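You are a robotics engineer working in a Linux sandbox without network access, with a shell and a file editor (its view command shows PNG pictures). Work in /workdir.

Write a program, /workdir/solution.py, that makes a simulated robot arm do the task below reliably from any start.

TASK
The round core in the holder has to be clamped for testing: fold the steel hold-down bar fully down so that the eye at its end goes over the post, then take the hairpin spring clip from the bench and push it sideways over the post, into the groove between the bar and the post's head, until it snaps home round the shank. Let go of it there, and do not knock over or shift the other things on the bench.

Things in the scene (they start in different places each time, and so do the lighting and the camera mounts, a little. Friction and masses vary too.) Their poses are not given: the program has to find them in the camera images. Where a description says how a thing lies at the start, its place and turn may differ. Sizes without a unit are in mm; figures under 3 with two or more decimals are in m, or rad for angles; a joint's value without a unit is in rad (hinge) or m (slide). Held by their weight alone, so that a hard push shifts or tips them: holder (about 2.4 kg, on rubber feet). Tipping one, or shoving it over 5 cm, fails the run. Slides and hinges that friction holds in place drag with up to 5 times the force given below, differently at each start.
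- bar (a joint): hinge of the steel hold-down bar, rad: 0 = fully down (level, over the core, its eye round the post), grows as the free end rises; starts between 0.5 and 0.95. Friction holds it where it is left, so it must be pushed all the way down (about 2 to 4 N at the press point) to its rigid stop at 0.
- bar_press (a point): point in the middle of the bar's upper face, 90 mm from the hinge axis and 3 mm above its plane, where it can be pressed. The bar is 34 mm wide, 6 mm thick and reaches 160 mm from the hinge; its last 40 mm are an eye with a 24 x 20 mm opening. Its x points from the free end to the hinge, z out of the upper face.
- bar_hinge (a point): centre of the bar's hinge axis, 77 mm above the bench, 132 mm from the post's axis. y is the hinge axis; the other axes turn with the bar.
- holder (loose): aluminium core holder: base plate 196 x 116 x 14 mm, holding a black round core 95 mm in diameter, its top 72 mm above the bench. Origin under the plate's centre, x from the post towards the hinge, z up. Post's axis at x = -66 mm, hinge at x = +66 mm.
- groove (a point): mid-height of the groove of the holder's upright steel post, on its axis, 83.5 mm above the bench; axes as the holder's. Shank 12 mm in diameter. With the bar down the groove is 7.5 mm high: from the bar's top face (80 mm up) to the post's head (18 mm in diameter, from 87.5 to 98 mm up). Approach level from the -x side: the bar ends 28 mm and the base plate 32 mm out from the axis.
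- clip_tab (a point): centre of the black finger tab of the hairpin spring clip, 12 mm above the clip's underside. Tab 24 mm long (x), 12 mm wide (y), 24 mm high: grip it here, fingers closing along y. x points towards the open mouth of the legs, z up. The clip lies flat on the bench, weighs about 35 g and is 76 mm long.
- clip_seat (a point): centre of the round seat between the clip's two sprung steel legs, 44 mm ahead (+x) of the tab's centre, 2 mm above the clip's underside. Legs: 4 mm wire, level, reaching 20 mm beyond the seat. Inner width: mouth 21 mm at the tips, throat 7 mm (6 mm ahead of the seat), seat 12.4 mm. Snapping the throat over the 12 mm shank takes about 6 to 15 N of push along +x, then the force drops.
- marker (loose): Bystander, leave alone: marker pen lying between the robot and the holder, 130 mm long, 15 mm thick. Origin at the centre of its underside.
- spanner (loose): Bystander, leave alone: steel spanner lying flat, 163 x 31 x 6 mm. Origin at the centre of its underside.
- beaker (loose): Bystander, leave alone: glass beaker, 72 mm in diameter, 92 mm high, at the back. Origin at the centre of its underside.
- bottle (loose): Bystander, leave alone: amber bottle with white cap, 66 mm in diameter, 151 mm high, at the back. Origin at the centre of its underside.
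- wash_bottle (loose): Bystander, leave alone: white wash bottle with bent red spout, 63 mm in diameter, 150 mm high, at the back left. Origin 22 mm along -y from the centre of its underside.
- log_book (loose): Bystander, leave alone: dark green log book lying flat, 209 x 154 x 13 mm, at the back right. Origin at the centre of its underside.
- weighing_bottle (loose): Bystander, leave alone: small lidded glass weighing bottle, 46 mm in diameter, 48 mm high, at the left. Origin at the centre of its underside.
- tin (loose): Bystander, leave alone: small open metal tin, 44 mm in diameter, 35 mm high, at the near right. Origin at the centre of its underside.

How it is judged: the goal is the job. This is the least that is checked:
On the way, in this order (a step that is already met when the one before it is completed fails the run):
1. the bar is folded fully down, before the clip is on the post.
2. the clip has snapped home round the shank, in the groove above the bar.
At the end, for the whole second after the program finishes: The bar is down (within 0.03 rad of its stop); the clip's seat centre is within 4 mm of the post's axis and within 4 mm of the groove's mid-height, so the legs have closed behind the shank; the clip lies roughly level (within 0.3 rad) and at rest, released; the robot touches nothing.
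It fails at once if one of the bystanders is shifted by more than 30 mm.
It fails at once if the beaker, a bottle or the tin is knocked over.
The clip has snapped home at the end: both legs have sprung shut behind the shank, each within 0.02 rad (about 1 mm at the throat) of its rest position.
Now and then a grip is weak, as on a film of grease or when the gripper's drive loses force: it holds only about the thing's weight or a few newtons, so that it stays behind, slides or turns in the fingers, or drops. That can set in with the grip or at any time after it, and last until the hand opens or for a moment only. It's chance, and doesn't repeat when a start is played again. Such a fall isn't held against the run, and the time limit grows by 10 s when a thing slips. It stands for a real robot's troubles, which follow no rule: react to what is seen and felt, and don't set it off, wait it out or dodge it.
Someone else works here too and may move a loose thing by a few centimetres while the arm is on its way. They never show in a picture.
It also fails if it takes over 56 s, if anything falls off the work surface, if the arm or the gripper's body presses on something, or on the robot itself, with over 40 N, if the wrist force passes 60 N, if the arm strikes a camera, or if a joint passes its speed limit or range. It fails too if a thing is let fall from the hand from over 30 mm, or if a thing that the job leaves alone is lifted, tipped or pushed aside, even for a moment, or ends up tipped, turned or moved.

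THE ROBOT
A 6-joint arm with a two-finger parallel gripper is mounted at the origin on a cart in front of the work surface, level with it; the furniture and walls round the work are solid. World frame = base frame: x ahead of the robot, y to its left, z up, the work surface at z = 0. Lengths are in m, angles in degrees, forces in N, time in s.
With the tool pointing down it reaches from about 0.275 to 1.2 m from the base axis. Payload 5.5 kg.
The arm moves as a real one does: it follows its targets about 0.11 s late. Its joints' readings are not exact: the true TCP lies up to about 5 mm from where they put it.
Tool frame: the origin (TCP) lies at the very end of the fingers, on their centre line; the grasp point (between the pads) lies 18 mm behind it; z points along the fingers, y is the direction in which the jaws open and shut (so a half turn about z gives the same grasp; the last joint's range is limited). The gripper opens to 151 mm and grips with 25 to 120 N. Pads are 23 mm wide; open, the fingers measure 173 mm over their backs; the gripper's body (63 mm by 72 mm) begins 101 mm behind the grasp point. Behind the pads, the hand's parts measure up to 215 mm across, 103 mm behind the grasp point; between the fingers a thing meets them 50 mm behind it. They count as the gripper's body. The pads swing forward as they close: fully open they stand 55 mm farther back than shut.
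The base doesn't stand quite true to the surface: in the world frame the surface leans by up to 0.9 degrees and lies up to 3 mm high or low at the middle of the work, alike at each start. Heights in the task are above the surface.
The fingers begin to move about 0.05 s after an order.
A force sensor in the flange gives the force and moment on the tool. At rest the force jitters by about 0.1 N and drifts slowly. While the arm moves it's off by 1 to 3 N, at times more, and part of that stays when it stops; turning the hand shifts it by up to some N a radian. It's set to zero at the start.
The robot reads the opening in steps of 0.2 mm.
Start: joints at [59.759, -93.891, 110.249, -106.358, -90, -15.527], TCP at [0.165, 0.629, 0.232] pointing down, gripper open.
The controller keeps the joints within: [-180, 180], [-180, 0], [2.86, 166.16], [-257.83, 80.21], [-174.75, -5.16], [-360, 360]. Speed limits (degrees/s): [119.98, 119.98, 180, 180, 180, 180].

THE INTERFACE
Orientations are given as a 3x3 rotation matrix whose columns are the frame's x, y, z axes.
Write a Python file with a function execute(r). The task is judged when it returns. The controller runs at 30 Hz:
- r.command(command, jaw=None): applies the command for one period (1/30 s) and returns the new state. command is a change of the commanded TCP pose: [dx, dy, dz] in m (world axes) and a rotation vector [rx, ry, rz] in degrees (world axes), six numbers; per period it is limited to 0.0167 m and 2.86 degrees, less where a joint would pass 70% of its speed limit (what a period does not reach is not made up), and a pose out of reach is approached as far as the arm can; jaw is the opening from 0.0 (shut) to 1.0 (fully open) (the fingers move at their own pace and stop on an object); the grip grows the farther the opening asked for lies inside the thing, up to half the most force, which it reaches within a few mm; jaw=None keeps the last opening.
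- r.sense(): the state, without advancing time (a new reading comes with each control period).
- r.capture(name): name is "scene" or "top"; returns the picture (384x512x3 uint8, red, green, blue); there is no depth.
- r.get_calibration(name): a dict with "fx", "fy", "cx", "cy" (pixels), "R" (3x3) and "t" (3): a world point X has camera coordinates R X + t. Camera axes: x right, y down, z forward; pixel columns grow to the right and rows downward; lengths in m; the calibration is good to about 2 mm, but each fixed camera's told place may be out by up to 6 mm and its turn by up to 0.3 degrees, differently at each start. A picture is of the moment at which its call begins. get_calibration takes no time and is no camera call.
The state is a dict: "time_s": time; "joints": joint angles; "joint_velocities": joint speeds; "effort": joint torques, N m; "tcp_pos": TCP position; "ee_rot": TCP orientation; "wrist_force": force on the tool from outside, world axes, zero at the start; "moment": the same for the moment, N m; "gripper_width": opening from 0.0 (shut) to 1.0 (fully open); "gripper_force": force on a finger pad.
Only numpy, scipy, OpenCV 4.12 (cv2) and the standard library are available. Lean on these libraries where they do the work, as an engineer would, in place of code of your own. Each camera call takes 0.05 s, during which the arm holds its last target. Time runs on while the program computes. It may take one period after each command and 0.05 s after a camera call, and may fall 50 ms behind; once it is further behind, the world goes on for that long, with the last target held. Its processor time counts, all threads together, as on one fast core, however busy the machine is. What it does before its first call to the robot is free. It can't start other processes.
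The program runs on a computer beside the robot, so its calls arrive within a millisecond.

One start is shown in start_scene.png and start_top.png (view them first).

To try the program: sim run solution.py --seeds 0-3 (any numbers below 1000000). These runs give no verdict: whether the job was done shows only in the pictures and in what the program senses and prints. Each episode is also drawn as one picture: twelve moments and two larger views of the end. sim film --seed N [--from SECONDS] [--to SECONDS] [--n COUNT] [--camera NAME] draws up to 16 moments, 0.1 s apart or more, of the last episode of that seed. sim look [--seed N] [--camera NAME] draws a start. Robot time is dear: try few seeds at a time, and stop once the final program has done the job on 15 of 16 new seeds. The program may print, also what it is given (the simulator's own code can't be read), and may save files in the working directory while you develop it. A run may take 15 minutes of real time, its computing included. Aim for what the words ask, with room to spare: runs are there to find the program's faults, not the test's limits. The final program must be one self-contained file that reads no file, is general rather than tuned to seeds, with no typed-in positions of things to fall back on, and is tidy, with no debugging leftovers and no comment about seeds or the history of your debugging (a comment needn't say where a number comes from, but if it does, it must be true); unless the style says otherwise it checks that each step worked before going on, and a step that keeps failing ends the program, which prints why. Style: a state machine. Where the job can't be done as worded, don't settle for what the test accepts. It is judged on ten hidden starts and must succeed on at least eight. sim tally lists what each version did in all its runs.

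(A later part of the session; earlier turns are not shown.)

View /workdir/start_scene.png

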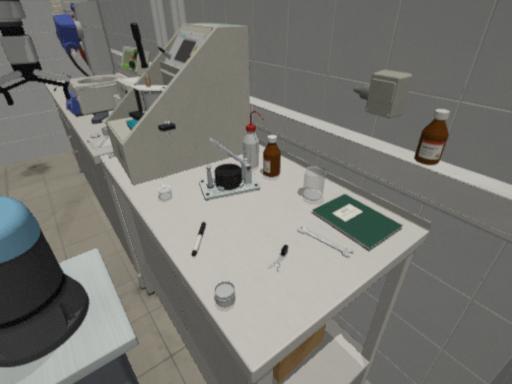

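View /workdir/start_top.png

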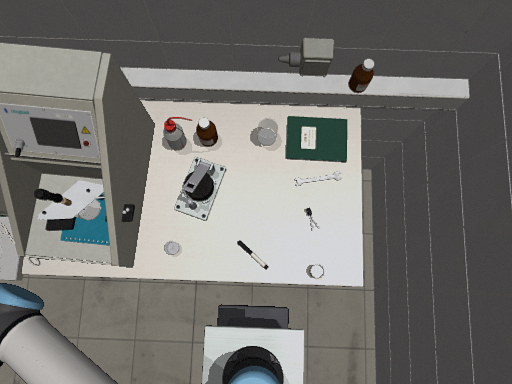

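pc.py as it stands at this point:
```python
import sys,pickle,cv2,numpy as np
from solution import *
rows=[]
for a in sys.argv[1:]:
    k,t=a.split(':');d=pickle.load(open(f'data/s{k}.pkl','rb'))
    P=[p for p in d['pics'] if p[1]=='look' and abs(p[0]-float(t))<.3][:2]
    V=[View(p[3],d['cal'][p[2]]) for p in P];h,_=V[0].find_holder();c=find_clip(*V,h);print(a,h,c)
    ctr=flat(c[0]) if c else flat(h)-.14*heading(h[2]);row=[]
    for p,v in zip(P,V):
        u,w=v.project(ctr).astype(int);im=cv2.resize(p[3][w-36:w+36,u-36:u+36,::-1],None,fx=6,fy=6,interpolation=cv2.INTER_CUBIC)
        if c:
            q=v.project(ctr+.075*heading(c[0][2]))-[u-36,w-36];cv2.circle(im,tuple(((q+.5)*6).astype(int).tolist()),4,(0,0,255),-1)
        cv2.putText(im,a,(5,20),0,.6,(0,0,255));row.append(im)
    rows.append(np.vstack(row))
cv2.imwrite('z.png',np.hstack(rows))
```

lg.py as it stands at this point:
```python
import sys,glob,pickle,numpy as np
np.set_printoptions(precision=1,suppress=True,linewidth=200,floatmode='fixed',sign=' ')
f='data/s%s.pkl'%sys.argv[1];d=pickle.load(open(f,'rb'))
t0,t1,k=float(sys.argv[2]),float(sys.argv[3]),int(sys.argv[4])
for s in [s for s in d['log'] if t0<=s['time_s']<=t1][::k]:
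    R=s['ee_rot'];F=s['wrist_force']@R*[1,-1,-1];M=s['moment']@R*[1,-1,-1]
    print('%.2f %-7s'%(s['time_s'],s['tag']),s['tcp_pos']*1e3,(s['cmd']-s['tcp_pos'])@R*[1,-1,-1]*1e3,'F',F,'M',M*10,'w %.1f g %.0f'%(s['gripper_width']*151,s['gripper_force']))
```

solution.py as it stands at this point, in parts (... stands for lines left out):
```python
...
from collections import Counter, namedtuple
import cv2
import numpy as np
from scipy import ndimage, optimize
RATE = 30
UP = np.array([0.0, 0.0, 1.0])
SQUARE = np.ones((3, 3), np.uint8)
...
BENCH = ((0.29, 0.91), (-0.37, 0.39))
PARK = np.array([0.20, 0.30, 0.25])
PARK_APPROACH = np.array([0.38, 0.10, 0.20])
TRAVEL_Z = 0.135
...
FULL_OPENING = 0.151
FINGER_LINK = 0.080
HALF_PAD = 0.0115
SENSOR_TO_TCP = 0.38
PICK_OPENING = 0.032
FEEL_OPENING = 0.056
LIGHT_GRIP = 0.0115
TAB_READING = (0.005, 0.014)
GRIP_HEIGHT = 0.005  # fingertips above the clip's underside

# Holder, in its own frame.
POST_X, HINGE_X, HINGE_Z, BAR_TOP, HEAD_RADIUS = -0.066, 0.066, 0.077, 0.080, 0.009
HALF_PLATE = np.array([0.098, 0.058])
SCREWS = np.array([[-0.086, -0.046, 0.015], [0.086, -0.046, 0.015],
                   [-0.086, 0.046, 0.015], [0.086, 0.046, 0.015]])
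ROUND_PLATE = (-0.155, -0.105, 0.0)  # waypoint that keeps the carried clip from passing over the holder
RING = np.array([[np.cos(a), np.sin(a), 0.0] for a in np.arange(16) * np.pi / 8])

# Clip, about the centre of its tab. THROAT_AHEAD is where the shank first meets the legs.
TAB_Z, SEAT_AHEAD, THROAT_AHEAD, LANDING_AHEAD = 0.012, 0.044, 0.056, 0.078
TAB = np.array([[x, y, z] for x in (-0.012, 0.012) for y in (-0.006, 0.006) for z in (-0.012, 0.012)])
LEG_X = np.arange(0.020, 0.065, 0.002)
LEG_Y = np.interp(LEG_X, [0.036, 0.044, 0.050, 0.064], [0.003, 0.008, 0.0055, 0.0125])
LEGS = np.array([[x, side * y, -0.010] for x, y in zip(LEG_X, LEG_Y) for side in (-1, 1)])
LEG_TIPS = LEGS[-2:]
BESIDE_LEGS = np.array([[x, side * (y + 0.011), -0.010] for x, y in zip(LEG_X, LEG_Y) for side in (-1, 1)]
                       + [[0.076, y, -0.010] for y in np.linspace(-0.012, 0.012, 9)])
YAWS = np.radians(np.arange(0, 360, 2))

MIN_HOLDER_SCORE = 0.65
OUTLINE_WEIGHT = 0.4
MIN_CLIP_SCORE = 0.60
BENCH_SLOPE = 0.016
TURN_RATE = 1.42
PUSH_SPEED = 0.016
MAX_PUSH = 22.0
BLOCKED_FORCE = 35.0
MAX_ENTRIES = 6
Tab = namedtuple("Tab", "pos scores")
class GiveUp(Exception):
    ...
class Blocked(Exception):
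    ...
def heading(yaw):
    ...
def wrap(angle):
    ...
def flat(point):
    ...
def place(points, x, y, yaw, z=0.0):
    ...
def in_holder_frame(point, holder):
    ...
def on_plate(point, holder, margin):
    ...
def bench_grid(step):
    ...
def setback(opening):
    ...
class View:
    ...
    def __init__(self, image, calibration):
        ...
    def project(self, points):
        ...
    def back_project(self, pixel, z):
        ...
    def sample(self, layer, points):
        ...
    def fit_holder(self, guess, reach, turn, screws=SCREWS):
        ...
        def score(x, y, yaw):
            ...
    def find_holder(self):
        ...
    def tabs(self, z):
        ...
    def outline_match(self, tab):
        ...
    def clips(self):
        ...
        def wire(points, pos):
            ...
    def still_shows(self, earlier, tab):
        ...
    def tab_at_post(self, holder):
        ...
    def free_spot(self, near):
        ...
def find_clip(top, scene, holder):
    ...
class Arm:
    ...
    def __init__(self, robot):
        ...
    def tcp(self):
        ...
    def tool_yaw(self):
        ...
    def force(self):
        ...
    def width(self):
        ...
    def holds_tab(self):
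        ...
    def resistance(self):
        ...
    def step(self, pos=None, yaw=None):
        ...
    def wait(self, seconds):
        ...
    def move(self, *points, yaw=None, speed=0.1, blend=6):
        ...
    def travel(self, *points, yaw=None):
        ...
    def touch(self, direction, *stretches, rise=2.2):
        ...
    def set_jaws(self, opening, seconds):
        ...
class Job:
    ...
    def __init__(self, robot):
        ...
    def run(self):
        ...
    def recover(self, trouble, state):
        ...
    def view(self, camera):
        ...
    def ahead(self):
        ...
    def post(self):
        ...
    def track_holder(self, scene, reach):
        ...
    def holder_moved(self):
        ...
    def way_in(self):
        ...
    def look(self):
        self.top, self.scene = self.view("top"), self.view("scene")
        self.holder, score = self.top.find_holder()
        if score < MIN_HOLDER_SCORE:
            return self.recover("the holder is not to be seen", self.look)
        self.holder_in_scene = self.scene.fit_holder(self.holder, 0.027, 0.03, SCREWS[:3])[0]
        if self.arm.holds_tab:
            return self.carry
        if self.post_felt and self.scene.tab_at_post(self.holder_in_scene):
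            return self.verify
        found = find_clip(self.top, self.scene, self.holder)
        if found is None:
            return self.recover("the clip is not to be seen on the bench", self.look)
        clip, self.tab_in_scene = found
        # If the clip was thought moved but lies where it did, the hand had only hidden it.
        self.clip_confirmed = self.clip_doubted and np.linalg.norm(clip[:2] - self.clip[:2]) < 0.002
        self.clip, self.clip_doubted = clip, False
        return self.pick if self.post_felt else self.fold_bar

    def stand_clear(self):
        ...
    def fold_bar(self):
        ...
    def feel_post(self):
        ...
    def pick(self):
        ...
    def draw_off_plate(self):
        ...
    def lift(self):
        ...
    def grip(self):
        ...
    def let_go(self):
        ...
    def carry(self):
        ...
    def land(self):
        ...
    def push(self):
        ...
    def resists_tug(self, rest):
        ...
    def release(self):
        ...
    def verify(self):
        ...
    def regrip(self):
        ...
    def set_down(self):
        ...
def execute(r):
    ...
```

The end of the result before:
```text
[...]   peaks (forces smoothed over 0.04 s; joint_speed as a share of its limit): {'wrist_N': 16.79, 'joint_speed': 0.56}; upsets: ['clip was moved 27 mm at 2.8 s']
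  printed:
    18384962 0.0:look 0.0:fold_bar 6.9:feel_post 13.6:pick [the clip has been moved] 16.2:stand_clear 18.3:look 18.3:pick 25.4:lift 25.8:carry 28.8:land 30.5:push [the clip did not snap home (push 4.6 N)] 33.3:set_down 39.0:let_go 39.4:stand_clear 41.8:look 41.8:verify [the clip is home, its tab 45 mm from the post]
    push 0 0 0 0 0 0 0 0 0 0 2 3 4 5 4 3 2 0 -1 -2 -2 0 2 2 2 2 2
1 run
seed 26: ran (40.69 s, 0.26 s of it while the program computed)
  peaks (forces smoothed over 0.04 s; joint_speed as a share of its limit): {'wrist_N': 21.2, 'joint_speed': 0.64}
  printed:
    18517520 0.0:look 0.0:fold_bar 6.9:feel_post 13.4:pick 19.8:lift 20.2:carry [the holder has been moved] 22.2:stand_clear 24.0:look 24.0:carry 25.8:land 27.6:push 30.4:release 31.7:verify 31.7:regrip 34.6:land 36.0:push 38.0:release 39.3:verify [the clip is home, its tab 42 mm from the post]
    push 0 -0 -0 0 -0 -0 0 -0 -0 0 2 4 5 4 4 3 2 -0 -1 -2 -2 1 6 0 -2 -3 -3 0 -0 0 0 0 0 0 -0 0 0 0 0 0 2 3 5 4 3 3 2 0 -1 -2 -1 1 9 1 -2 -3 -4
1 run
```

```bash
cd /workdir; python3 pc.py 18183355:33.3 18183355:50.4; python3 lg.py 18183355 28.6 31.5 4; python3 lg.py 18183355 37.5 43 4
```

View /workdir/z.png

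```text
18183355:33.3 [ 0.5703541   0.09835834 -0.07406196] (array([0.33809974, 0.11367869, 6.21337214]), array([0.33944089, 0.12203803, 0.012     ]))
18183355:50.4 [ 0.57065467  0.09844502 -0.07334087] (array([ 0.4991274 , -0.04556181,  6.21337214]), array([ 0.5007734 , -0.03571583,  0.012     ]))
28.62 set_down [ 373.4  110.2   77.5] [ 0.1 -0.1 -1.0] F [ 3.1 -6.0 -1.6] M [-2.0 -0.4  2.4] w 7.1 g 62
28.76 set_down [ 373.4  110.2   76.5] [ 0.1 -0.0  0.0] F [ 3.4 -5.7 -0.5] M [-1.8 -0.9  2.0] w 7.1 g 62
28.89 set_down [ 373.5  110.1   76.4] [ 0.0 -0.0 -1.5] F [ 3.3 -5.7  0.1] M [-2.0 -0.9  2.1] w 7.1 g 62
29.02 set_down [ 373.5  110.1   74.0] [-0.0 -0.0 -2.5] F [ 3.2 -5.3 -0.3] M [-2.0 -0.8  2.1] w 7.1 g 62
29.16 set_down [ 373.5  110.1   70.7] [ 0.0 -0.0 -2.5] F [ 3.1 -5.3 -0.5] M [-1.9 -0.9  2.1] w 7.1 g 62
29.29 set_down [ 373.5  110.1   67.4] [ 0.0 -0.0 -2.5] F [ 3.2 -5.7  0.1] M [-1.9 -0.9  2.1] w 7.1 g 62
29.43 set_down [ 373.5  110.1   64.0] [ 0.0 -0.0 -2.5] F [ 3.4 -5.4  0.3] M [-2.0 -0.8  2.1] w 7.1 g 62
29.56 set_down [ 373.5  110.1   60.7] [ 0.0 -0.0 -2.5] F [ 3.4 -5.2  0.6] M [-1.8 -0.3  2.2] w 7.1 g 62
29.69 set_down [ 374.1  110.0   60.3] [-0.6  0.1  1.2] F [ 4.3 -5.3  1.1] M [ 0.9 -4.6  2.5] w 7.1 g 62
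29.82 set_down [ 373.5  110.1   61.3] [-1.5  0.0 -1.0] F [ 3.6 -5.7  0.2] M [-2.0 -1.5  2.3] w 11.3 g 11
29.96 set_down [ 370.8  110.3   59.4] [-4.3  0.0 -3.2] F [ 3.5 -4.8  4.6] M [-0.6 -0.6  2.2] w 11.5 g 7
30.09 set_down [ 365.3  110.7   55.5] [-5.1  0.1 -3.8] F [ 3.3 -5.8  2.7] M [-2.0 -0.9  2.3] w 11.5 g 7
30.23 set_down [ 359.0  111.2   50.8] [-4.5  0.0 -4.1] F [ 2.8 -5.3  2.3] M [-1.2 -1.4  2.3] w 11.5 g 7
30.36 set_down [ 353.8  111.6   45.3] [-3.1  0.0 -5.2] F [ 2.6 -5.9  3.0] M [-2.3  0.5  2.3] w 11.5 g 7
30.49 set_down [ 350.1  111.8   38.6] [-2.6  0.0 -5.6] F [ 2.3 -6.0  2.4] M [-2.2  0.4  2.1] w 11.5 g 7
30.62 set_down [ 347.0  112.1   31.4] [-2.5  0.0 -5.6] F [ 2.6 -5.7  1.7] M [-1.9 -0.1  2.2] w 11.5 g 7
30.76 set_down [ 343.8  112.3   24.3] [-2.5  0.0 -5.5] F [ 3.2 -6.0  1.3] M [-2.0 -0.3  2.2] w 11.5 g 7
30.89 set_down [ 340.8  112.5   17.3] [-1.8  0.0 -3.9] F [ 3.5 -6.1  1.2] M [-2.0 -2.5  2.2] w 11.5 g 7
31.02 let_go  [ 338.9  112.7   13.2] [-0.3 -0.0 -0.7] F [ 3.5 -5.3  0.9] M [-2.0 -2.2  2.1] w 11.5 g 7
31.16 let_go  [ 338.6  112.7   12.5] [ 0.1 -0.0 -0.0] F [ 3.2 -5.5  0.4] M [-1.9 -0.7  2.0] w 20.6 g 0
31.29 let_go  [ 338.6  112.7   12.5] [ 0.0 -0.0 -0.0] F [ 3.2 -5.5  0.2] M [-1.9 -0.7  2.1] w 30.8 g 0
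31.43 stand_clear [ 338.6  112.7   12.5] [ 0.0 -0.0  1.3] F [ 3.1 -5.3  0.2] M [-1.8 -1.0  2.1] w 32.1 g 0
37.52 pick    [ 339.6  113.1   10.5] [ 0.0 -0.0 -0.9] F [ 3.1 -5.7  0.4] M [-2.2 -0.9  2.2] w 32.1 g 0
37.65 pick    [ 339.6  113.1    9.3] [ 0.0 -0.0 -0.9] F [ 3.2 -5.5  0.5] M [-1.9 -0.8  2.2] w 32.1 g 0
37.78 pick    [ 339.6  113.1    8.1] [ 0.0 -0.0 -0.8] F [ 3.2 -5.8  0.1] M [-1.9 -0.9  2.2] w 32.1 g 0
37.92 pick    [ 339.6  113.1    7.0] [ 0.0 -0.0 -0.7] F [ 3.4 -5.6  0.0] M [-1.9 -0.9  2.2] w 32.1 g 0
38.05 pick    [ 339.6  113.1    6.1] [ 0.0 -0.0 -0.7] F [ 3.5 -5.7  0.4] M [-2.1 -0.8  2.3] w 32.1 g 0
38.18 pick    [ 339.6  113.1    5.2] [ 0.0 -0.0 -0.7] F [ 3.3 -5.6  0.0] M [-1.9 -0.8  2.2] w 32.1 g 0
38.32 pick    [ 339.6  113.1    4.2] [ 0.0 -0.0 -0.7] F [ 3.6 -5.6  0.3] M [-2.0 -0.8  2.3] w 32.1 g 0
38.45 pick    [ 339.6  113.1    3.3] [ 0.0 -0.0 -0.7] F [ 3.3 -5.5  0.5] M [-2.1 -0.8  2.1] w 32.1 g 0
38.58 pick    [ 339.6  113.1    2.4] [ 0.0 -0.0 -0.7] F [ 3.2 -5.5  0.2] M [-1.9 -0.8  2.1] w 32.1 g 0
38.72 pick    [ 339.6  113.1    1.4] [ 0.0 -0.0 -0.7] F [ 3.7 -5.6  0.7] M [-2.1 -0.9  2.3] w 32.1 g 0
38.85 pick    [ 339.6  113.1    0.5] [ 0.0 -0.0 -0.7] F [ 3.4 -5.3  0.4] M [-2.0 -0.9  2.1] w 32.1 g 0
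38.98 pick    [ 339.6  113.1    0.8] [ 0.0 -0.0  1.0] F [ 2.9 -5.4  0.0] M [-1.7 -0.4  2.0] w 32.1 g 0
39.12 pick    [ 339.6  113.1    2.1] [ 0.0 -0.0  1.9] F [ 2.8 -5.4 -0.4] M [-1.7 -0.8  2.0] w 32.1 g 0
39.25 pick    [ 339.5  113.1    4.8] [ 0.1 -0.0  2.2] F [ 3.1 -5.1  0.1] M [-1.8 -0.8  2.1] w 32.1 g 0
39.38 pick    [ 339.7  113.1    6.8] [-0.1  0.0  0.1] F [ 3.3 -5.5 -0.1] M [-1.8 -1.1  2.1] w 28.8 g 0
39.52 pick    [ 339.6  113.1    6.9] [-0.0 -0.0 -0.0] F [ 3.1 -5.6 -0.1] M [-1.9 -0.8  2.1] w 19.9 g 0
39.65 pick    [ 339.6  113.1    6.9] [ 0.0  0.0 -0.0] F [-2.0 -5.4 16.6] M [-1.1 16.3  2.2] w 11.3 g 12
39.78 pick    [ 340.3  113.0    7.6] [-0.8  0.1 -0.6] F [ 1.8 -5.2 10.7] M [-0.8  5.4  2.2] w 7.7 g 61
39.92 pick    [ 339.9  113.0    7.2] [-0.3  0.0 -0.3] F [ 3.3 -5.1 -0.9] M [-1.8 -0.6  2.2] w 11.1 g 16
40.05 lift    [ 339.5  113.1    7.4] [ 0.1 -0.0  3.7] F [ 3.5 -5.6 -1.2] M [-1.7 -1.0  2.1] w 11.3 g 13
40.18 lift    [ 339.2  113.1   14.4] [ 0.4 -0.0 10.6] F [ 2.8 -5.5 -0.8] M [-1.9 -0.8  2.1] w 7.3 g 63
40.32 lift    [ 339.7  113.1   26.9] [-0.1 -0.0  5.0] F [ 2.6 -5.9  0.9] M [-1.8 -0.9  2.2] w 7.1 g 66
40.45 carry   [ 339.4  113.1   34.4] [ 0.2 -0.0 12.8] F [ 2.7 -5.2 -2.3] M [-1.8 -1.0  2.2] w 7.1 g 66
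40.58 carry   [ 339.1  113.2   55.6] [ 0.5 -0.0 26.8] F [ 3.1 -5.8 -1.2] M [-1.8 -0.8  2.0] w 7.1 g 66
40.72 carry   [ 339.9  113.0   89.9] [-0.3  0.0 20.0] F [ 2.9 -6.4  1.2] M [-2.0 -0.9  2.0] w 7.1 g 66
40.85 carry   [ 340.5  113.0  111.3] [ 2.8  0.2  3.2] F [ 2.8 -5.0  2.0] M [-1.9  0.5  2.1] w 7.1 g 66
40.98 carry   [ 348.5  112.7  114.5] [17.0  0.4 -0.0] F [ 1.8 -5.9  0.3] M [-2.1  2.9  2.2] w 7.1 g 66
41.12 carry   [ 374.9  111.5  114.8] [27.5  0.5 -0.3] F [ 1.8 -5.7 -1.4] M [-2.0  1.3  2.1] w 7.1 g 66
41.25 carry   [ 408.0  109.6  114.8] [16.6  0.3 -0.3] F [ 5.1 -5.9 -0.8] M [-1.7 -4.1  2.1] w 7.1 g 66
41.38 carry   [ 425.3  108.5  114.6] [ 3.0  0.1 -0.0] F [ 5.3 -5.4 -0.3] M [-1.9 -4.3  2.0] w 7.1 g 66
41.57 land    [ 428.1  108.4  114.5] [ 0.1  0.0  0.1] F [ 2.8 -5.3 -0.3] M [-1.7 -0.9  2.1] w 7.1 g 66
41.70 land    [ 428.2  108.4  114.5] [ 0.1 -0.0 -0.8] F [ 2.9 -5.6 -0.4] M [-2.0 -0.6  2.1] w 7.1 g 66
41.83 land    [ 428.3  108.4  112.8] [-0.0 -0.0 -2.5] F [ 3.3 -5.7  0.0] M [-1.9 -0.7  2.1] w 7.1 g 66
41.97 land    [ 428.2  108.4  109.5] [ 0.0 -0.0 -2.5] F [ 3.0 -5.5 -0.1] M [-1.8 -0.7  2.1] w 7.1 g 66
42.10 land    [ 428.2  108.4  106.2] [ 0.0 -0.0 -2.5] F [ 2.8 -5.7  0.4] M [-1.9 -0.7  2.0] w 7.1 g 66
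42.23 land    [ 428.2  108.4  102.9] [ 0.0 -0.0 -2.5] F [ 3.1 -5.7 -0.3] M [-2.1 -0.7  2.1] w 7.1 g 66
42.37 land    [ 428.2  108.4   99.5] [ 0.0 -0.0 -2.5] F [ 3.5 -5.4 -0.0] M [-1.7 -0.7  2.1] w 7.1 g 66
42.50 land    [ 428.2  108.4   96.2] [ 0.1 -0.0 -2.5] F [ 3.4 -5.7 -0.2] M [-1.8 -0.9  2.1] w 7.1 g 66
42.63 land    [ 428.3  108.4   93.0] [-0.1  0.0  2.2] F [ 2.6 -5.9  5.4] M [-1.9 -0.2  2.1] w 7.1 g 67
42.77 set_down [ 428.3  108.4   94.8] [-0.4  0.0  0.4] F [ 3.7 -5.2  0.1] M [-1.8 -1.1  2.2] w 7.1 g 66
42.90 set_down [ 427.0  108.5   95.2] [-3.5  0.0  0.0] F [ 3.8 -5.7 -0.1] M [-1.9 -1.8  2.2] w 7.1 g 66
```

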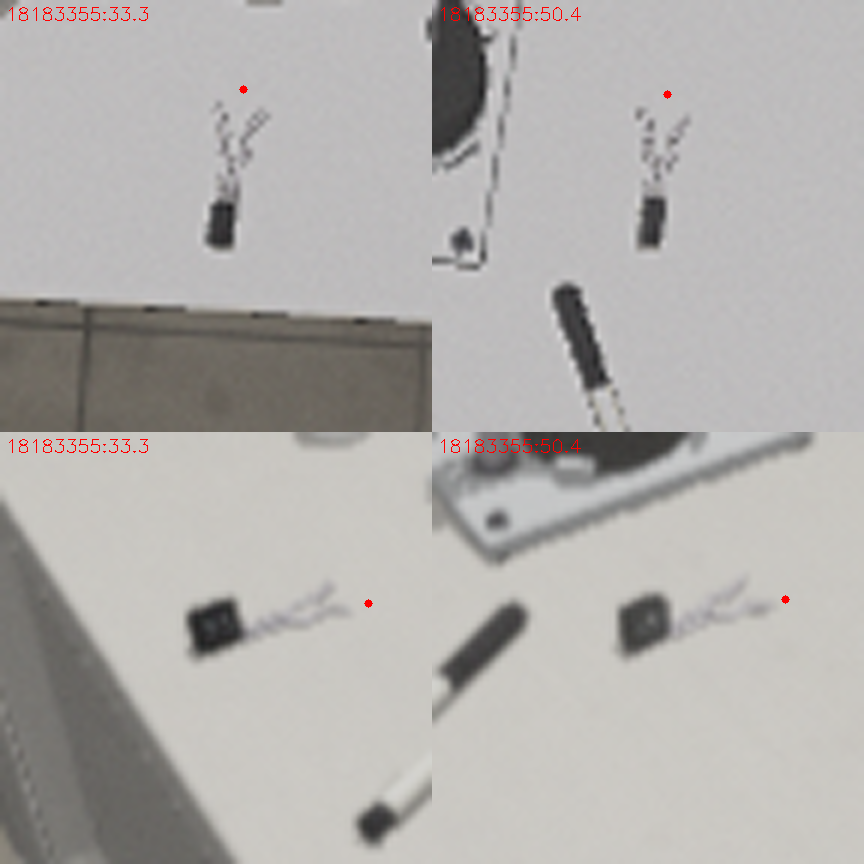

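```bash
cd /workdir; python3 - <<'E'
s=open('solution.py').read()
def rep(a,b):
    global s
    assert s.count(a)==1,a
    s=s.replace(a,b)
rep("# Clip, about the centre of its tab. THROAT_AHEAD is where the shank first meets the legs.\n",
"""# Clip, about the centre of its tab. The post's axis is THROAT_AHEAD of the tab when the shank
# first meets the legs, and LANDING_AHEAD of it when the legs are set on the bar.
""")
rep("MIN_HOLDER_SCORE","# Thresholds and paces.\nMIN_HOLDER_SCORE") if s.count("MIN_HOLDER_SCORE")==1 else rep("\nMIN_HOLDER_SCORE = ","\n# Thresholds and paces.\nMIN_HOLDER_SCORE = ")
rep("TAB_READING = (0.005, 0.014)","TAB_READING = (0.005, 0.014)  # range of the opening read while the tab is held")
rep("    # States.\n","    # States, with the small steps they share.\n")
open('solution.py','w').write(s)
E
sed -n '1,70p;385,700p' solution.py; awk 'length>120' solution.py; md5sum solution.py; sim run solution.py --seeds 100-107 > o1.txt; grep -v -E '^ +[0-9.]+ s  |drawn|printed' o1.txt
```

```text
"""Fold the hold-down bar of the core holder and lock it with the hairpin clip.

The cameras give the holder and the clip to about a centimetre. The heights of
the bar and the bench and the axis of the post are then found by touch, which
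also tells how far the top camera and the arm disagree. Units: m, rad, N, s.
"""
from collections import Counter, namedtuple

import cv2
import numpy as np
from scipy import ndimage, optimize

RATE = 30
UP = np.array([0.0, 0.0, 1.0])
SQUARE = np.ones((3, 3), np.uint8)

# Work cell. PARK lies in front of the cabinet and out of both cameras' way.
BENCH = ((0.29, 0.91), (-0.37, 0.39))
PARK = np.array([0.20, 0.30, 0.25])
PARK_APPROACH = np.array([0.38, 0.10, 0.20])
TRAVEL_Z = 0.135

# Hand.
FULL_OPENING = 0.151
FINGER_LINK = 0.080
HALF_PAD = 0.0115
SENSOR_TO_TCP = 0.38
PICK_OPENING = 0.032
FEEL_OPENING = 0.056
LIGHT_GRIP = 0.0115
TAB_READING = (0.005, 0.014)  # range of the opening read while the tab is held
GRIP_HEIGHT = 0.005  # fingertips above the clip's underside

# Holder, in its own frame.
POST_X, HINGE_X, HINGE_Z, BAR_TOP, HEAD_RADIUS = -0.066, 0.066, 0.077, 0.080, 0.009
HALF_PLATE = np.array([0.098, 0.058])
SCREWS = np.array([[-0.086, -0.046, 0.015], [0.086, -0.046, 0.015],
                   [-0.086, 0.046, 0.015], [0.086, 0.046, 0.015]])
ROUND_PLATE = (-0.155, -0.105, 0.0)  # waypoint that keeps the carried clip from passing over the holder
RING = np.array([[np.cos(a), np.sin(a), 0.0] for a in np.arange(16) * np.pi / 8])

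# Clip, about the centre of its tab. The post's axis is THROAT_AHEAD of the tab when the shank
# first meets the legs, and LANDING_AHEAD of it when the legs are set on the bar.
TAB_Z, SEAT_AHEAD, THROAT_AHEAD, LANDING_AHEAD = 0.012, 0.044, 0.056, 0.078
TAB = np.array([[x, y, z] for x in (-0.012, 0.012) for y in (-0.006, 0.006) for z in (-0.012, 0.012)])
LEG_X = np.arange(0.020, 0.065, 0.002)
LEG_Y = np.interp(LEG_X, [0.036, 0.044, 0.050, 0.064], [0.003, 0.008, 0.0055, 0.0125])
LEGS = np.array([[x, side * y, -0.010] for x, y in zip(LEG_X, LEG_Y) for side in (-1, 1)])
LEG_TIPS = LEGS[-2:]
BESIDE_LEGS = np.array([[x, side * (y + 0.011), -0.010] for x, y in zip(LEG_X, LEG_Y) for side in (-1, 1)]
                       + [[0.076, y, -0.010] for y in np.linspace(-0.012, 0.012, 9)])
YAWS = np.radians(np.arange(0, 360, 2))

# Thresholds and paces.
MIN_HOLDER_SCORE = 0.65
OUTLINE_WEIGHT = 0.4
MIN_CLIP_SCORE = 0.60
BENCH_SLOPE = 0.016
TURN_RATE = 1.42
PUSH_SPEED = 0.016
MAX_PUSH = 22.0
BLOCKED_FORCE = 35.0
MAX_ENTRIES = 6

Tab = namedtuple("Tab", "pos scores")


class GiveUp(Exception):
    """The job cannot be finished; the message says why."""

                state = state()
            except Blocked:
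                state = self.recover(f"the hand was blocked in '{name}'", self.stand_clear)

    def recover(self, trouble, state):
        self.trouble = trouble
        print(f"         {trouble}")
        return state

    def view(self, camera):
        return View(self.robot.capture(camera), self.robot.get_calibration(camera))

    @property
    def ahead(self):
        return heading(self.holder[2])

    @property
    def post(self):
        return flat(self.holder) + POST_X * self.ahead + self.offset

    def track_holder(self, scene, reach):
        """The holder's pose in a new scene view, from the three screws that camera can see."""
        return scene.fit_holder(self.holder_in_scene, reach, 0.09, SCREWS[:3])[0]

    def holder_moved(self):
        pose = self.track_holder(self.view("scene"), reach=0.045)
        return np.linalg.norm(place(SCREWS, *pose) - place(SCREWS, *self.holder_in_scene), axis=1).max() > 0.008

    def way_in(self):
        """Waypoints that lead round the cabinet, if the hand is outside the work area."""
        return [PARK, PARK_APPROACH] if self.arm.pos[0] < BENCH[0][0] else []

    # States, with the small steps they share.

    def look(self):
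        self.top, self.scene = self.view("top"), self.view("scene")
        self.holder, score = self.top.find_holder()
        if score < MIN_HOLDER_SCORE:
            return self.recover("the holder is not to be seen", self.look)
        self.holder_in_scene = self.scene.fit_holder(self.holder, 0.027, 0.03, SCREWS[:3])[0]
        if self.arm.holds_tab:
            return self.carry
        if self.post_felt and self.scene.tab_at_post(self.holder_in_scene):
            return self.verify
        found = find_clip(self.top, self.scene, self.holder)
        if found is None:
            return self.recover("the clip is not to be seen on the bench", self.look)
        clip, self.tab_in_scene = found
        # If the clip was thought moved but lies where it did, the hand had only hidden it.
        self.clip_confirmed = self.clip_doubted and np.linalg.norm(clip[:2] - self.clip[:2]) < 0.002
        self.clip, self.clip_doubted = clip, False
        return self.pick if self.post_felt else self.fold_bar

    def stand_clear(self):
        arm = self.arm
        if not arm.holds_tab:
            arm.opening = PICK_OPENING
        height = TRAVEL_Z if self.bar_z else PARK[2]
        arm.travel(flat(arm.pos) + max(arm.pos[2], height) * UP, flat(PARK_APPROACH) + PARK[2] * UP, PARK)
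        return self.look

    def fold_bar(self):
        """Sweep the bar down with the edge of the shut fingers, then press it on to its stop."""
        arm, ahead = self.arm, self.ahead
        edge_on_hinge = flat(self.holder) + (HINGE_X + HALF_PAD) * ahead + BAR_TOP * UP
        # Drawing the fingers in while the bar is steep turns the push downwards, so the holder stays put.
        arc = [edge_on_hinge + (0.101 + 0.016 * a * a) * (np.sin(a) * UP - np.cos(a) * ahead)
               for a in np.linspace(1.12, 0.11, 12)]
        arm.opening = 0.0
        arm.travel(PARK, flat(arc[0]) + PARK[2] * UP, arc[0] + 0.03 * UP, yaw=self.holder[2])
        if self.holder_moved():
            return self.recover("the holder has been moved", self.stand_clear)
        arm.move(*arc, speed=0.075)
        stop = arm.touch(-UP, (0.020, 0.006), rise=7.0)
        if stop is None or abs(stop[2] - BAR_TOP) > 0.009:
            return self.recover("the bar's stop was not felt at its height", self.stand_clear)
        self.bar_z = stop[2]
        return self.feel_post

    def feel_post(self):
        """Touch the post's head from both sides and from the front."""
        arm, ahead, post = self.arm, self.ahead, self.post
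        left = heading(self.holder[2] + np.pi / 2)
        level = (self.bar_z + 0.009) * UP
        straddle = level - setback(FEEL_OPENING) * UP
        play = FEEL_OPENING / 2 - HEAD_RADIUS
        arm.move(flat(arm.pos) + level)
        arm.set_jaws(FEEL_OPENING, 0.2)
        arm.move(post + straddle)
        first = arm.touch(left, (2 * play, 0.016))
        if first is None:
            return self.recover("the post was not felt between the fingers", self.stand_clear)
        arm.move(flat(first) + straddle - (2 * play - 0.005) * left)
        second = arm.touch(-left, (0.010, 0.016))
        if second is None:
            return self.recover("the post's head was not felt from its other side", self.stand_clear)
        post = post + (((first + second) / 2 - post) @ left) * left
        arm.move(post + level - 0.008 * ahead, post + level - 0.036 * ahead)
        arm.set_jaws(0.0, 0.35)
        front = arm.touch(ahead, (0.032, 0.014))
        if front is None:
            return self.recover("the post was not felt from the front", self.stand_clear)
        post = post + ((front - post) @ ahead + HALF_PAD + HEAD_RADIUS) * ahead
        pose = self.track_holder(self.view("scene"), reach=0.018)
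        if np.linalg.norm(pose[:2] - self.holder_in_scene[:2]) > 0.002:
            self.holder = self.holder + pose - self.holder_in_scene
            self.holder_in_scene = pose
        self.offset = self.offset + post - self.post
        self.post_felt = True
        arm.move(arm.pos - 0.006 * ahead)
        return self.pick

    def pick(self):
        """Come down astride the tab, feel for the bench, and grip a set height above it."""
        arm = self.arm
        tab = flat(self.clip) + self.offset
        route = self.way_in() or [flat(arm.pos) + TRAVEL_Z * UP]
        arm.opening = PICK_OPENING
        arm.travel(*route, tab + TRAVEL_Z * UP, tab + 0.10 * UP,
                   yaw=self.holder[2] + wrap(self.clip[2] - self.holder[2]))
        margin = 0.003 + BENCH_SLOPE * np.linalg.norm(tab - self.post)
        bench = self.bar_z - BAR_TOP - setback(PICK_OPENING)
        for height in (0.045, bench + 0.020):
            if not self.clip_confirmed and not self.view("scene").still_shows(self.scene, self.tab_in_scene):
                self.clip_doubted = True
                return self.recover("the clip has been moved", self.stand_clear)
            arm.move(tab + height * UP, speed=0.15)
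        contact = arm.touch(-UP, (0.020 - margin, 0.009), (2 * margin, 0.007))
        if contact is None:
            return self.recover("the bench was not felt beside the clip", self.stand_clear)
        if contact[2] < bench + margin:
            bench, self.grip_height = contact[2], GRIP_HEIGHT
        else:  # A finger stands on something low, such as the holder's plate: grip just above that.
            self.grip_height = contact[2] - bench + 0.001
        arm.move(tab + (bench + setback(PICK_OPENING) + self.grip_height) * UP)
        if not self.grip():
            return self.recover(f"the jaws closed to {arm.width * 1000:.0f} mm, not on the tab", self.let_go)
        if any(on_plate(tip, self.holder, 0.003) for tip in place(LEG_TIPS, *self.clip)):
            return self.draw_off_plate
        return self.lift

    def draw_off_plate(self):
        """A fallen clip may lean on the plate: draw its legs off, let it settle level, and grip again."""
        arm = self.arm
        tab = in_holder_frame(self.clip, self.holder)
        axis = np.argmax(np.abs(tab) - HALF_PLATE)
        sign = np.sign(tab[axis])
        inmost = min(sign * in_holder_frame(tip, self.holder)[axis] for tip in place(LEG_TIPS, *self.clip))
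        draw = (HALF_PLATE[axis] + 0.010 - inmost) * sign * heading(self.holder[2] + axis * np.pi / 2)
        arm.move(arm.pos + 0.002 * UP, arm.pos + 0.002 * UP + draw, arm.pos + draw, speed=0.05)
        arm.set_jaws(0.022, 0.15)
        arm.wait(0.3)
        if not self.grip():
            return self.recover("the tab was not there to grip again", self.let_go)
        return self.lift

    def lift(self):
        self.arm.move(self.arm.pos + 0.025 * UP, speed=0.15)
        if not self.arm.holds_tab:
            return self.recover("the clip stayed behind", self.stand_clear)
        return self.carry

    def grip(self):
        self.arm.set_jaws(0.008, 0.4)
        self.arm.opening = 0.0
        self.arm.wait(0.3)
        return self.arm.holds_tab

    def let_go(self):
        self.arm.set_jaws(PICK_OPENING, 0.3)
        self.arm.wait(0.13)
        return self.stand_clear

    def carry(self):
        """Bring the clip's legs over the end of the bar."""
        arm = self.arm
        landing = self.post - LANDING_AHEAD * self.ahead
        height = (self.bar_z + self.grip_height + 0.026) * UP
        route = self.way_in()
        if not route:
            arm.move(flat(arm.pos) + height, speed=0.3)
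            x, y = in_holder_frame(arm.pos - self.offset, self.holder)
            if x > ROUND_PLATE[0] and y < ROUND_PLATE[1]:
                route = [place(np.array([ROUND_PLATE]), *self.holder)[0] + self.offset + height]
        arm.travel(*route, landing - 0.03 * self.ahead + height, landing + height, yaw=self.holder[2])
        if not arm.holds_tab:
            return self.recover("the clip was lost on the way", self.stand_clear)
        if self.holder_moved():
            return self.recover("the holder has been moved", self.stand_clear)
        return self.land

    def land(self):
        """Touch the legs on the bar. The height of contact shows whether the clip is still level."""
        arm = self.arm
        expected = self.bar_z + self.grip_height
        contact = arm.touch(-UP, (arm.pos[2] - expected - 0.003, 0.025), (0.007, 0.007), rise=1.8)
        if contact is None or abs(contact[2] - expected) > 0.0035:
            return self.recover("the legs did not meet the bar at their height", self.set_down)
        arm.move(contact + 0.0016 * UP, blend=3)
        return self.push

    def push(self):
        """Push until the force has risen, dropped and risen again: throat, snap, back of the seat."""
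        arm, ahead, post = self.arm, self.ahead, self.post
        arm.wait(0.2)
        rest = arm.resistance()
        met, peak, snapped = None, 0.0, False
        limit = -THROAT_AHEAD + 0.009
        while True:
            arm.step(arm.pos + ahead * PUSH_SPEED / RATE)
            force, reached = arm.resistance() - rest, (arm.tcp - post) @ ahead
            if snapped and force > 2.5:
                break
            if met is None and force > 1.2:
                met, limit = reached, reached + 0.010
            peak = max(peak, force)
            if met is not None and not snapped and force < 0.3 * peak and reached - met > 0.004:
                snapped, limit = True, met + 0.016
            if reached > limit or force > MAX_PUSH or not arm.holds_tab:
                arm.step(arm.pos - 0.003 * ahead)
                return self.recover(f"the clip did not snap home (push {peak:.1f} N)", self.set_down)
        seated = arm.pos + (reached - 0.0015 - (arm.pos - post) @ ahead) * ahead
        arm.step(seated)
        if not self.resists_tug(rest):
            return self.recover("the clip does not hold on the post", self.set_down)
        arm.move(seated, speed=0.03, blend=3)
        return self.release

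    def resists_tug(self, rest):
        arm = self.arm
        arm.wait(0.13)
        for _ in range(15):
            arm.step(arm.pos - 0.0004 * self.ahead)
            if arm.resistance() - rest < -1.8:
                return True
        return False

    def release(self):
        arm = self.arm
        arm.wait(0.13)
        arm.set_jaws(PICK_OPENING, 0.3)
        arm.move(arm.pos + 0.035 * UP, arm.pos + 0.07 * UP - 0.02 * self.ahead, speed=0.15)
        arm.wait(0.2)
        return self.verify

    def verify(self):
        scene = self.view("scene")
        distance = scene.tab_at_post(self.track_holder(scene, reach=0.018))
        if distance is None:
            return self.recover("the clip is not to be seen on the post", self.stand_clear)
        if distance > (SEAT_AHEAD + THROAT_AHEAD) / 2 + 0.002:
            return self.recover("the clip hangs short of its seat", self.regrip)
        print(f"         the clip is home, its tab {distance * 1000:.0f} mm from the post")
        return None

    def regrip(self):
        """Take hold again of a clip that was left in the groove with its throat before the shank."""
        arm = self.arm
        tab = self.post - THROAT_AHEAD * self.ahead
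        arm.opening = PICK_OPENING
        arm.travel(*self.way_in(), tab + TRAVEL_Z * UP, yaw=self.holder[2])
        self.grip_height = GRIP_HEIGHT
        arm.move(tab + (self.bar_z + self.grip_height) * UP)
        if not self.grip():
            return self.recover("the jaws missed the tab at the post", self.let_go)
        arm.move(arm.pos + 0.001 * UP - (LANDING_AHEAD - THROAT_AHEAD) * self.ahead, speed=0.04)
        arm.move(arm.pos + 0.01 * UP)
        return self.land

    def set_down(self):
        """Lay a clip that has shifted in the fingers on a bare patch of bench, to grip it afresh."""
        arm, ahead = self.arm, self.ahead
        clear = self.post - 0.11 * ahead
        if arm.holds_tab:
            arm.move(clear + arm.pos[2] * UP, speed=0.06)
        if not arm.holds_tab:
            return self.recover("the clip has left the fingers", self.stand_clear)
        spot = self.top.free_spot(clear - self.offset) + self.offset - 0.01 * ahead
        rest = self.bar_z - BAR_TOP + self.grip_height
        corner = spot - ((spot - clear) @ ahead) * ahead
        height = (arm.pos[2] + 0.02) * UP
        arm.travel(clear + height, corner + height, spot + height, spot + (rest + 0.068) * UP)
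        arm.touch(-UP, (0.044, 0.025))
        # A light grip lets drooping legs swing level as they are dragged over the bench.
        arm.opening = LIGHT_GRIP
        drop = arm.pos[2] - rest - 0.004
        arm.move(arm.pos - 0.02 * ahead - 0.3 * drop * UP, arm.pos - 0.035 * ahead - drop * UP, speed=0.06)
        return self.let_go


def execute(r):
    try:
        Job(r).run()
    except GiveUp as reason:
        print(f"Giving up: {reason}")
b00f67f3993ad647a4ed88aabd981635  solution.py
seed 100: ran (29.62 s, 0.09 s of it while the program computed)
  peaks (forces smoothed over 0.04 s; joint_speed as a share of its limit): {'wrist_N': 18.31, 'joint_speed': 0.45}
             the clip is home, its tab 45 mm from the post
seed 101: ran (28.62 s, 0.15 s of it while the program computed)
  peaks (forces smoothed over 0.04 s; joint_speed as a share of its limit): {'wrist_N': 19.32, 'joint_speed': 0.45}
             the clip is home, its tab 45 mm from the post
seed 102: ran (32.6 s, 0.38 s of it while the program computed)
  peaks (forces smoothed over 0.04 s; joint_speed as a share of its limit): {'wrist_N': 27.92, 'joint_speed': 0.69}; upsets: ['clip was moved 26 mm at 9.3 s']
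             the clip has been moved
             the clip is home, its tab 45 mm from the post
seed 103: ran (35.18 s, 0.43 s of it while the program computed)
  peaks (forces smoothed over 0.04 s; joint_speed as a share of its limit): {'wrist_N': 23.24, 'joint_speed': 0.6}; upsets: ['clip was moved 18 mm at 13.3 s']
             the clip has been moved
             the clip is home, its tab 45 mm from the post
seed 104: ran (29.89 s, 0.16 s of it while the program computed)
  peaks (forces smoothed over 0.04 s; joint_speed as a share of its limit): {'wrist_N': 21.97, 'joint_speed': 0.42}
             the clip is home, its tab 44 mm from the post
seed 105: ran (32.17 s, 0.36 s of it while the program computed)
  peaks (forces smoothed over 0.04 s; joint_speed as a share of its limit): {'wrist_N': 25.35, 'joint_speed': 0.5}; upsets: ['clip was moved 29 mm at 9.6 s']
             the clip has been moved
             the clip is home, its tab 46 mm from the post
seed 106: ran (31.03 s, 0.1 s of it while the program computed)
  peaks (forces smoothed over 0.04 s; joint_speed as a share of its limit): {'wrist_N': 14.49, 'joint_speed': 0.45}
             the clip is home, its tab 46 mm from the post
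seed 107: ran (29.12 s, 0.16 s of it while the program computed)
  peaks (forces smoothed over 0.04 s; joint_speed as a share of its limit): {'wrist_N': 24.73, 'joint_speed': 0.47}
             the clip is home, its tab 45 mm from the post
8 run
```

```bash
cd /workdir; sed -i 's/^POST_X, HINGE_X, HINGE_Z, BAR_TOP, HEAD_RADIUS = -0.066, 0.066, 0.077, 0.080, 0.009/POST_X, HINGE_X, BAR_TOP, HEAD_RADIUS = -0.066, 0.066, 0.080, 0.009/' solution.py
python3 - <<'E'
import re
s=open('solution.py').read()
print([n for n in set(re.findall(r'\b[A-Z][A-Z_]{2,}\b',s)+re.findall(r'def (\w+)',s)) if len(re.findall(r'\b'+n+r'\b',s))<2])
E
sim run solution.py --seeds 200-207 > o2.txt; grep -v -E '^ +[0-9.]+ s  |drawn|printed' o2.txt
```

```text
['MORPH_GRADIENT', 'execute', 'CC_STAT_AREA', 'MORPH_CLOSE', 'MORPH_OPEN']
seed 200: ran (29.22 s, 0.16 s of it while the program computed)
  peaks (forces smoothed over 0.04 s; joint_speed as a share of its limit): {'wrist_N': 18.44, 'joint_speed': 0.45}
             the clip is home, its tab 47 mm from the post
seed 201: ran (30.39 s, 0.16 s of it while the program computed)
  peaks (forces smoothed over 0.04 s; joint_speed as a share of its limit): {'wrist_N': 14.78, 'joint_speed': 0.45}
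             the clip is home, its tab 44 mm from the post
seed 202: ran (49.09 s, 0.28 s of it while the program computed)
  peaks (forces smoothed over 0.04 s; joint_speed as a share of its limit): {'wrist_N': 26.55, 'joint_speed': 0.6}
             the legs did not meet the bar at their height
             the clip is home, its tab 45 mm from the post
seed 203: ran (43.63 s, 0.44 s of it while the program computed)
  peaks (forces smoothed over 0.04 s; joint_speed as a share of its limit): {'wrist_N': 20.01, 'joint_speed': 0.5}; upsets: ['clip was moved 23 mm at 13.8 s']
             the clip has been moved
             the clip was lost on the way
             the clip is home, its tab 46 mm from the post
seed 204: ran (29.87 s, 0.21 s of it while the program computed)
  peaks (forces smoothed over 0.04 s; joint_speed as a share of its limit): {'wrist_N': 27.28, 'joint_speed': 0.63}
             the clip is home, its tab 45 mm from the post
seed 205: ran (33.6 s, 0.22 s of it while the program computed)
  peaks (forces smoothed over 0.04 s; joint_speed as a share of its limit): {'wrist_N': 15.1, 'joint_speed': 0.5}; upsets: ['clip was moved 21 mm at 4.9 s']
             the clip has been moved
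             the clip is home, its tab 46 mm from the post
seed 206: ran (33.49 s, 0.34 s of it while the program computed)
  peaks (forces smoothed over 0.04 s; joint_speed as a share of its limit): {'wrist_N': 15.68, 'joint_speed': 0.5}; upsets: ['clip was moved 22 mm at 14.5 s']
             the clip has been moved
             the clip is home, its tab 45 mm from the post
seed 207: ran (35.27 s, 0.28 s of it while the program computed)
  peaks (forces smoothed over 0.04 s; joint_speed as a share of its limit): {'wrist_N': 16.38, 'joint_speed': 0.49}; upsets: ['clip was moved 16 mm at 2.7 s']
             the clip has been moved
             the clip is home, its tab 45 mm from the post
8 run
```

```bash
cd /workdir; sim run solution.py --seeds 208-215 > o3.txt; grep -v -E '^ +[0-9.]+ s  |drawn|printed' o3.txt; sim tally; python3 - <<'E'
import re,cv2,numpy as np
fs=re.findall(r'picture: (\S+)',open('o2.txt').read()+open('o3.txt').read())
T=[]
for f in fs:
    im=cv2.imread(f)[675+190:675+310,600+170:600+350];im=cv2.resize(im,None,fx=2.6,fy=2.6,interpolation=cv2.INTER_CUBIC);cv2.putText(im,f[-7:-4],(5,20),0,.7,(0,0,255),2);T.append(im)
cv2.imwrite('z.png',np.vstack([np.hstack(T[i:i+4]) for i in range(0,16,4)]))
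E
```

View /workdir/z.png

```text
seed 208: ran (28.49 s, 0.19 s of it while the program computed)
  peaks (forces smoothed over 0.04 s; joint_speed as a share of its limit): {'wrist_N': 22.1, 'joint_speed': 0.45}
             the clip is home, its tab 46 mm from the post
seed 209: ran (29.47 s, 0.27 s of it while the program computed)
  peaks (forces smoothed over 0.04 s; joint_speed as a share of its limit): {'wrist_N': 14.16, 'joint_speed': 0.48}
             the clip is home, its tab 46 mm from the post
seed 210: ran (34.29 s, 0.28 s of it while the program computed)
  peaks (forces smoothed over 0.04 s; joint_speed as a share of its limit): {'wrist_N': 19.3, 'joint_speed': 0.5}; upsets: ['clip was moved 23 mm at 4.4 s']
             the clip has been moved
             the clip is home, its tab 47 mm from the post
seed 211: ran (36.06 s, 0.24 s of it while the program computed)
  peaks (forces smoothed over 0.04 s; joint_speed as a share of its limit): {'wrist_N': 22.61, 'joint_speed': 0.61}; upsets: ['clip was moved 22 mm at 14.8 s']
             the clip has been moved
             the clip is home, its tab 47 mm from the post
seed 212: ran (29.2 s, 0.1 s of it while the program computed)
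  peaks (forces smoothed over 0.04 s; joint_speed as a share of its limit): {'wrist_N': 13.68, 'joint_speed': 0.46}
             the clip is home, its tab 46 mm from the post
seed 213: ran (57.75 s, 0.27 s of it while the program computed)
  peaks (forces smoothed over 0.04 s; joint_speed as a share of its limit): {'wrist_N': 17.64, 'joint_speed': 0.64}
             the clip was lost on the way
             the legs did not meet the bar at their height
             the clip is home, its tab 46 mm from the post
seed 214: ran (51.48 s, 0.41 s of it while the program computed)
  peaks (forces smoothed over 0.04 s; joint_speed as a share of its limit): {'wrist_N': 15.29, 'joint_speed': 0.5}; upsets: ['clip was moved 24 mm at 14.3 s']
             the clip has been moved
             the legs did not meet the bar at their height
             the clip is home, its tab 43 mm from the post
seed 215: ran (33.26 s, 0.38 s of it while the program computed)
  peaks (forces smoothed over 0.04 s; joint_speed as a share of its limit): {'wrist_N': 14.02, 'joint_speed': 0.63}; upsets: ['clip was moved 25 mm at 4.5 s']
             the clip has been moved
             the clip is home, its tab 48 mm from the post
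8 run
versions 1-8: 39 runs
version 9, d.py: 2 runs, on seeds 16-17; peak wrist force 22 N, highest fall 40 mm, largest shift of a thing to be left alone 0 mm
version 10, d.py: 2 runs, on seeds 18-19; peak wrist force 21 N, highest fall 62 mm, largest shift of a thing to be left alone 0 mm
version 11, d.py: 2 runs, on seeds 20-21; peak wrist force 26 N, highest fall 1 mm, largest shift of a thing to be left alone 0 mm
version 12, d.py: 1 runs, on seeds 22; peak wrist force 22 N, highest fall 0 mm, largest shift of a thing to be left alone 0 mm
version 13, d.py: 1 runs, on seeds 21; peak wrist force 26 N, highest fall 0 mm, largest shift of a thing to be left alone 0 mm
version 14, d.py: 2 runs, on seeds 23-24; peak wrist force 19 N, highest fall 2 mm, largest shift of a thing to be left alone 0 mm
version 15, d.py: 1 runs, on seeds 25; peak wrist force 17 N, highest fall 1 mm, largest shift of a thing to be left alone 0 mm
version 16, d.py: 1 runs, on seeds 6; peak wrist force 24 N, highest fall 1 mm, largest shift of a thing to be left alone 0 mm
version 17, d.py: 1 runs, on seeds 23; peak wrist force 17 N, highest fall 0 mm, largest shift of a thing to be left alone 0 mm
version 18, d.py: 1 runs, on seeds 26; peak wrist force 21 N, highest fall 1 mm, largest shift of a thing to be left alone 0 mm
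version 19, solution.py: 8 runs, on seeds 100-107; peak wrist force 28 N, highest fall 1 mm, largest shift of a thing to be left alone 0 mm
version 20, solution.py as it stands: 16 runs, on seeds 200-215; peak wrist force 27 N, highest fall 1 mm, largest shift of a thing to be left alone 0 mm
```

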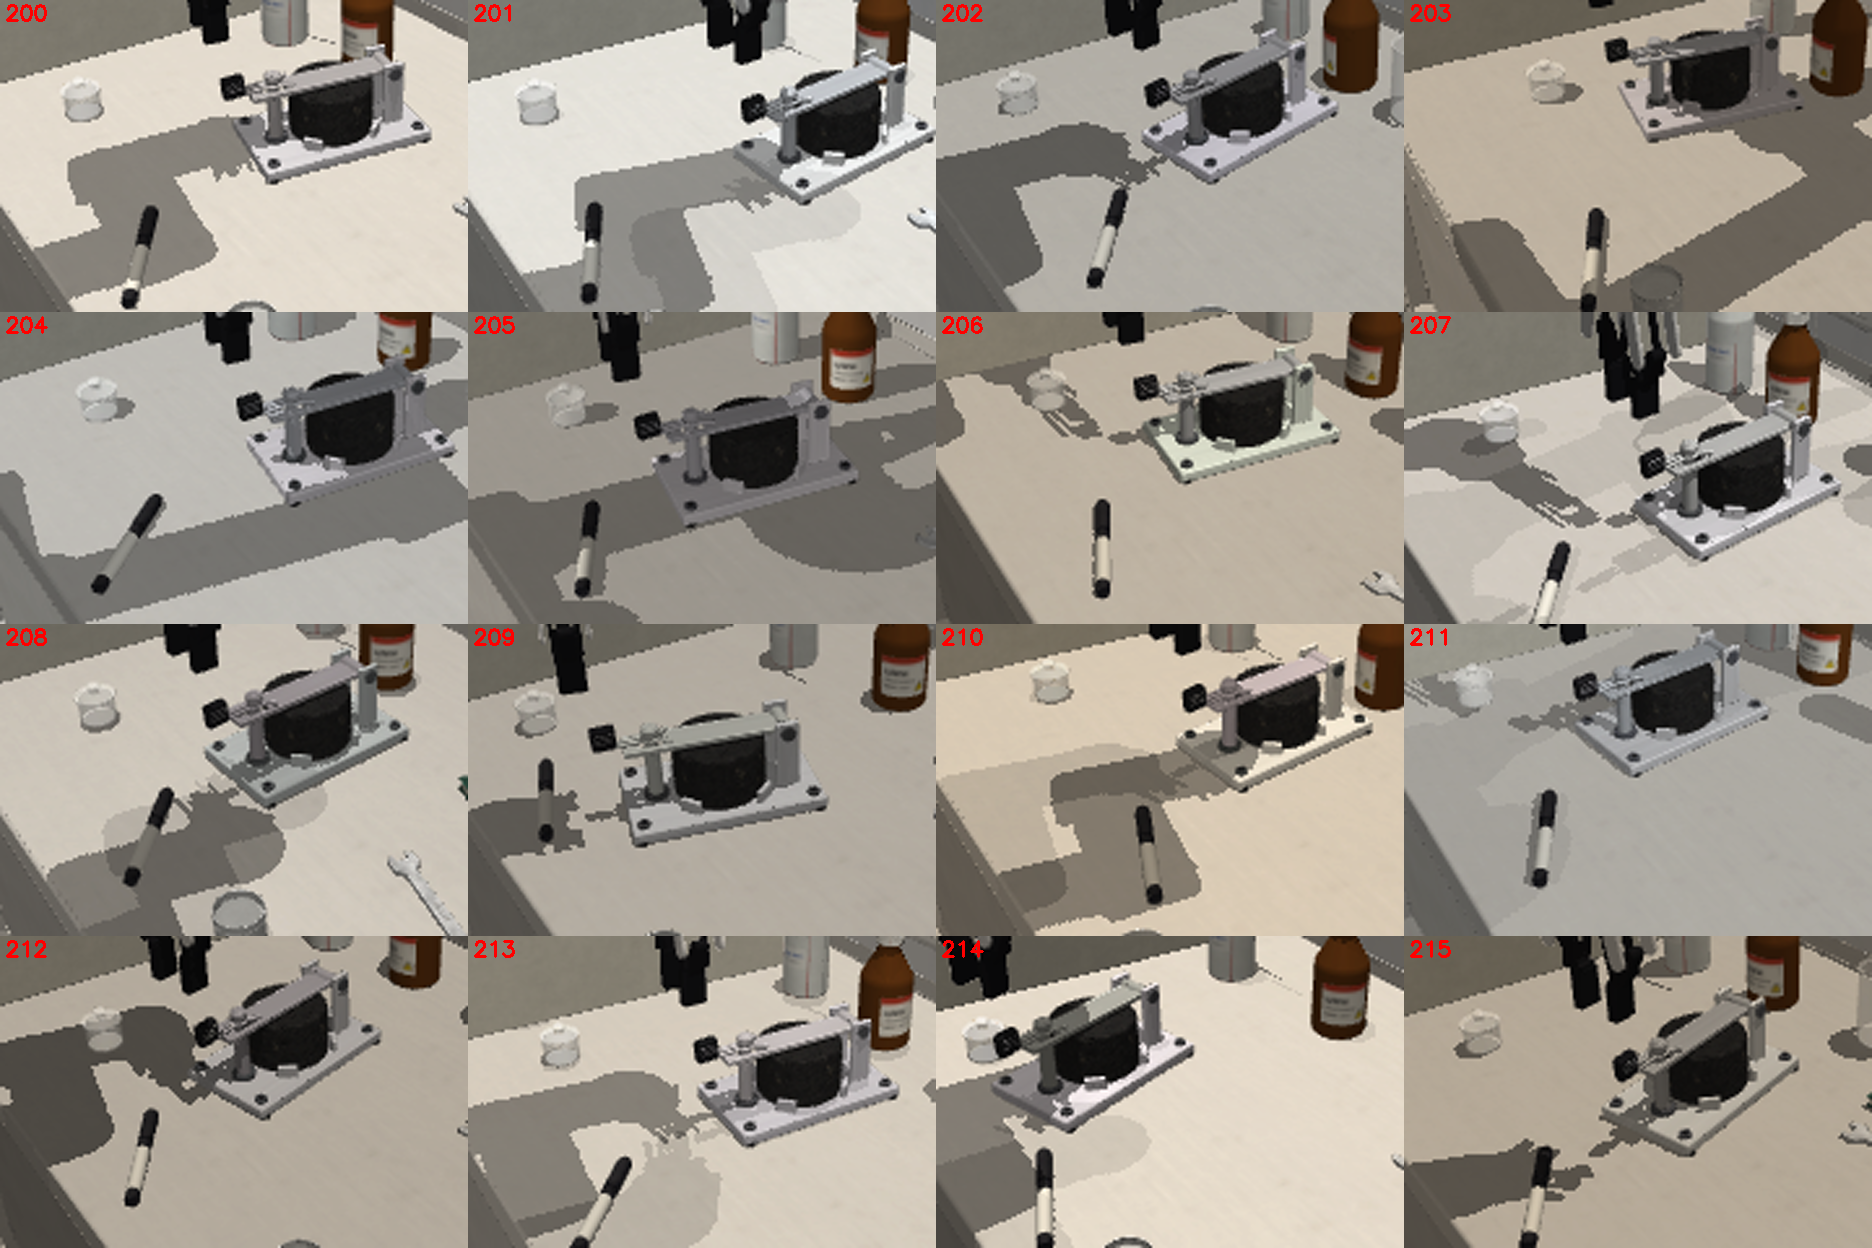

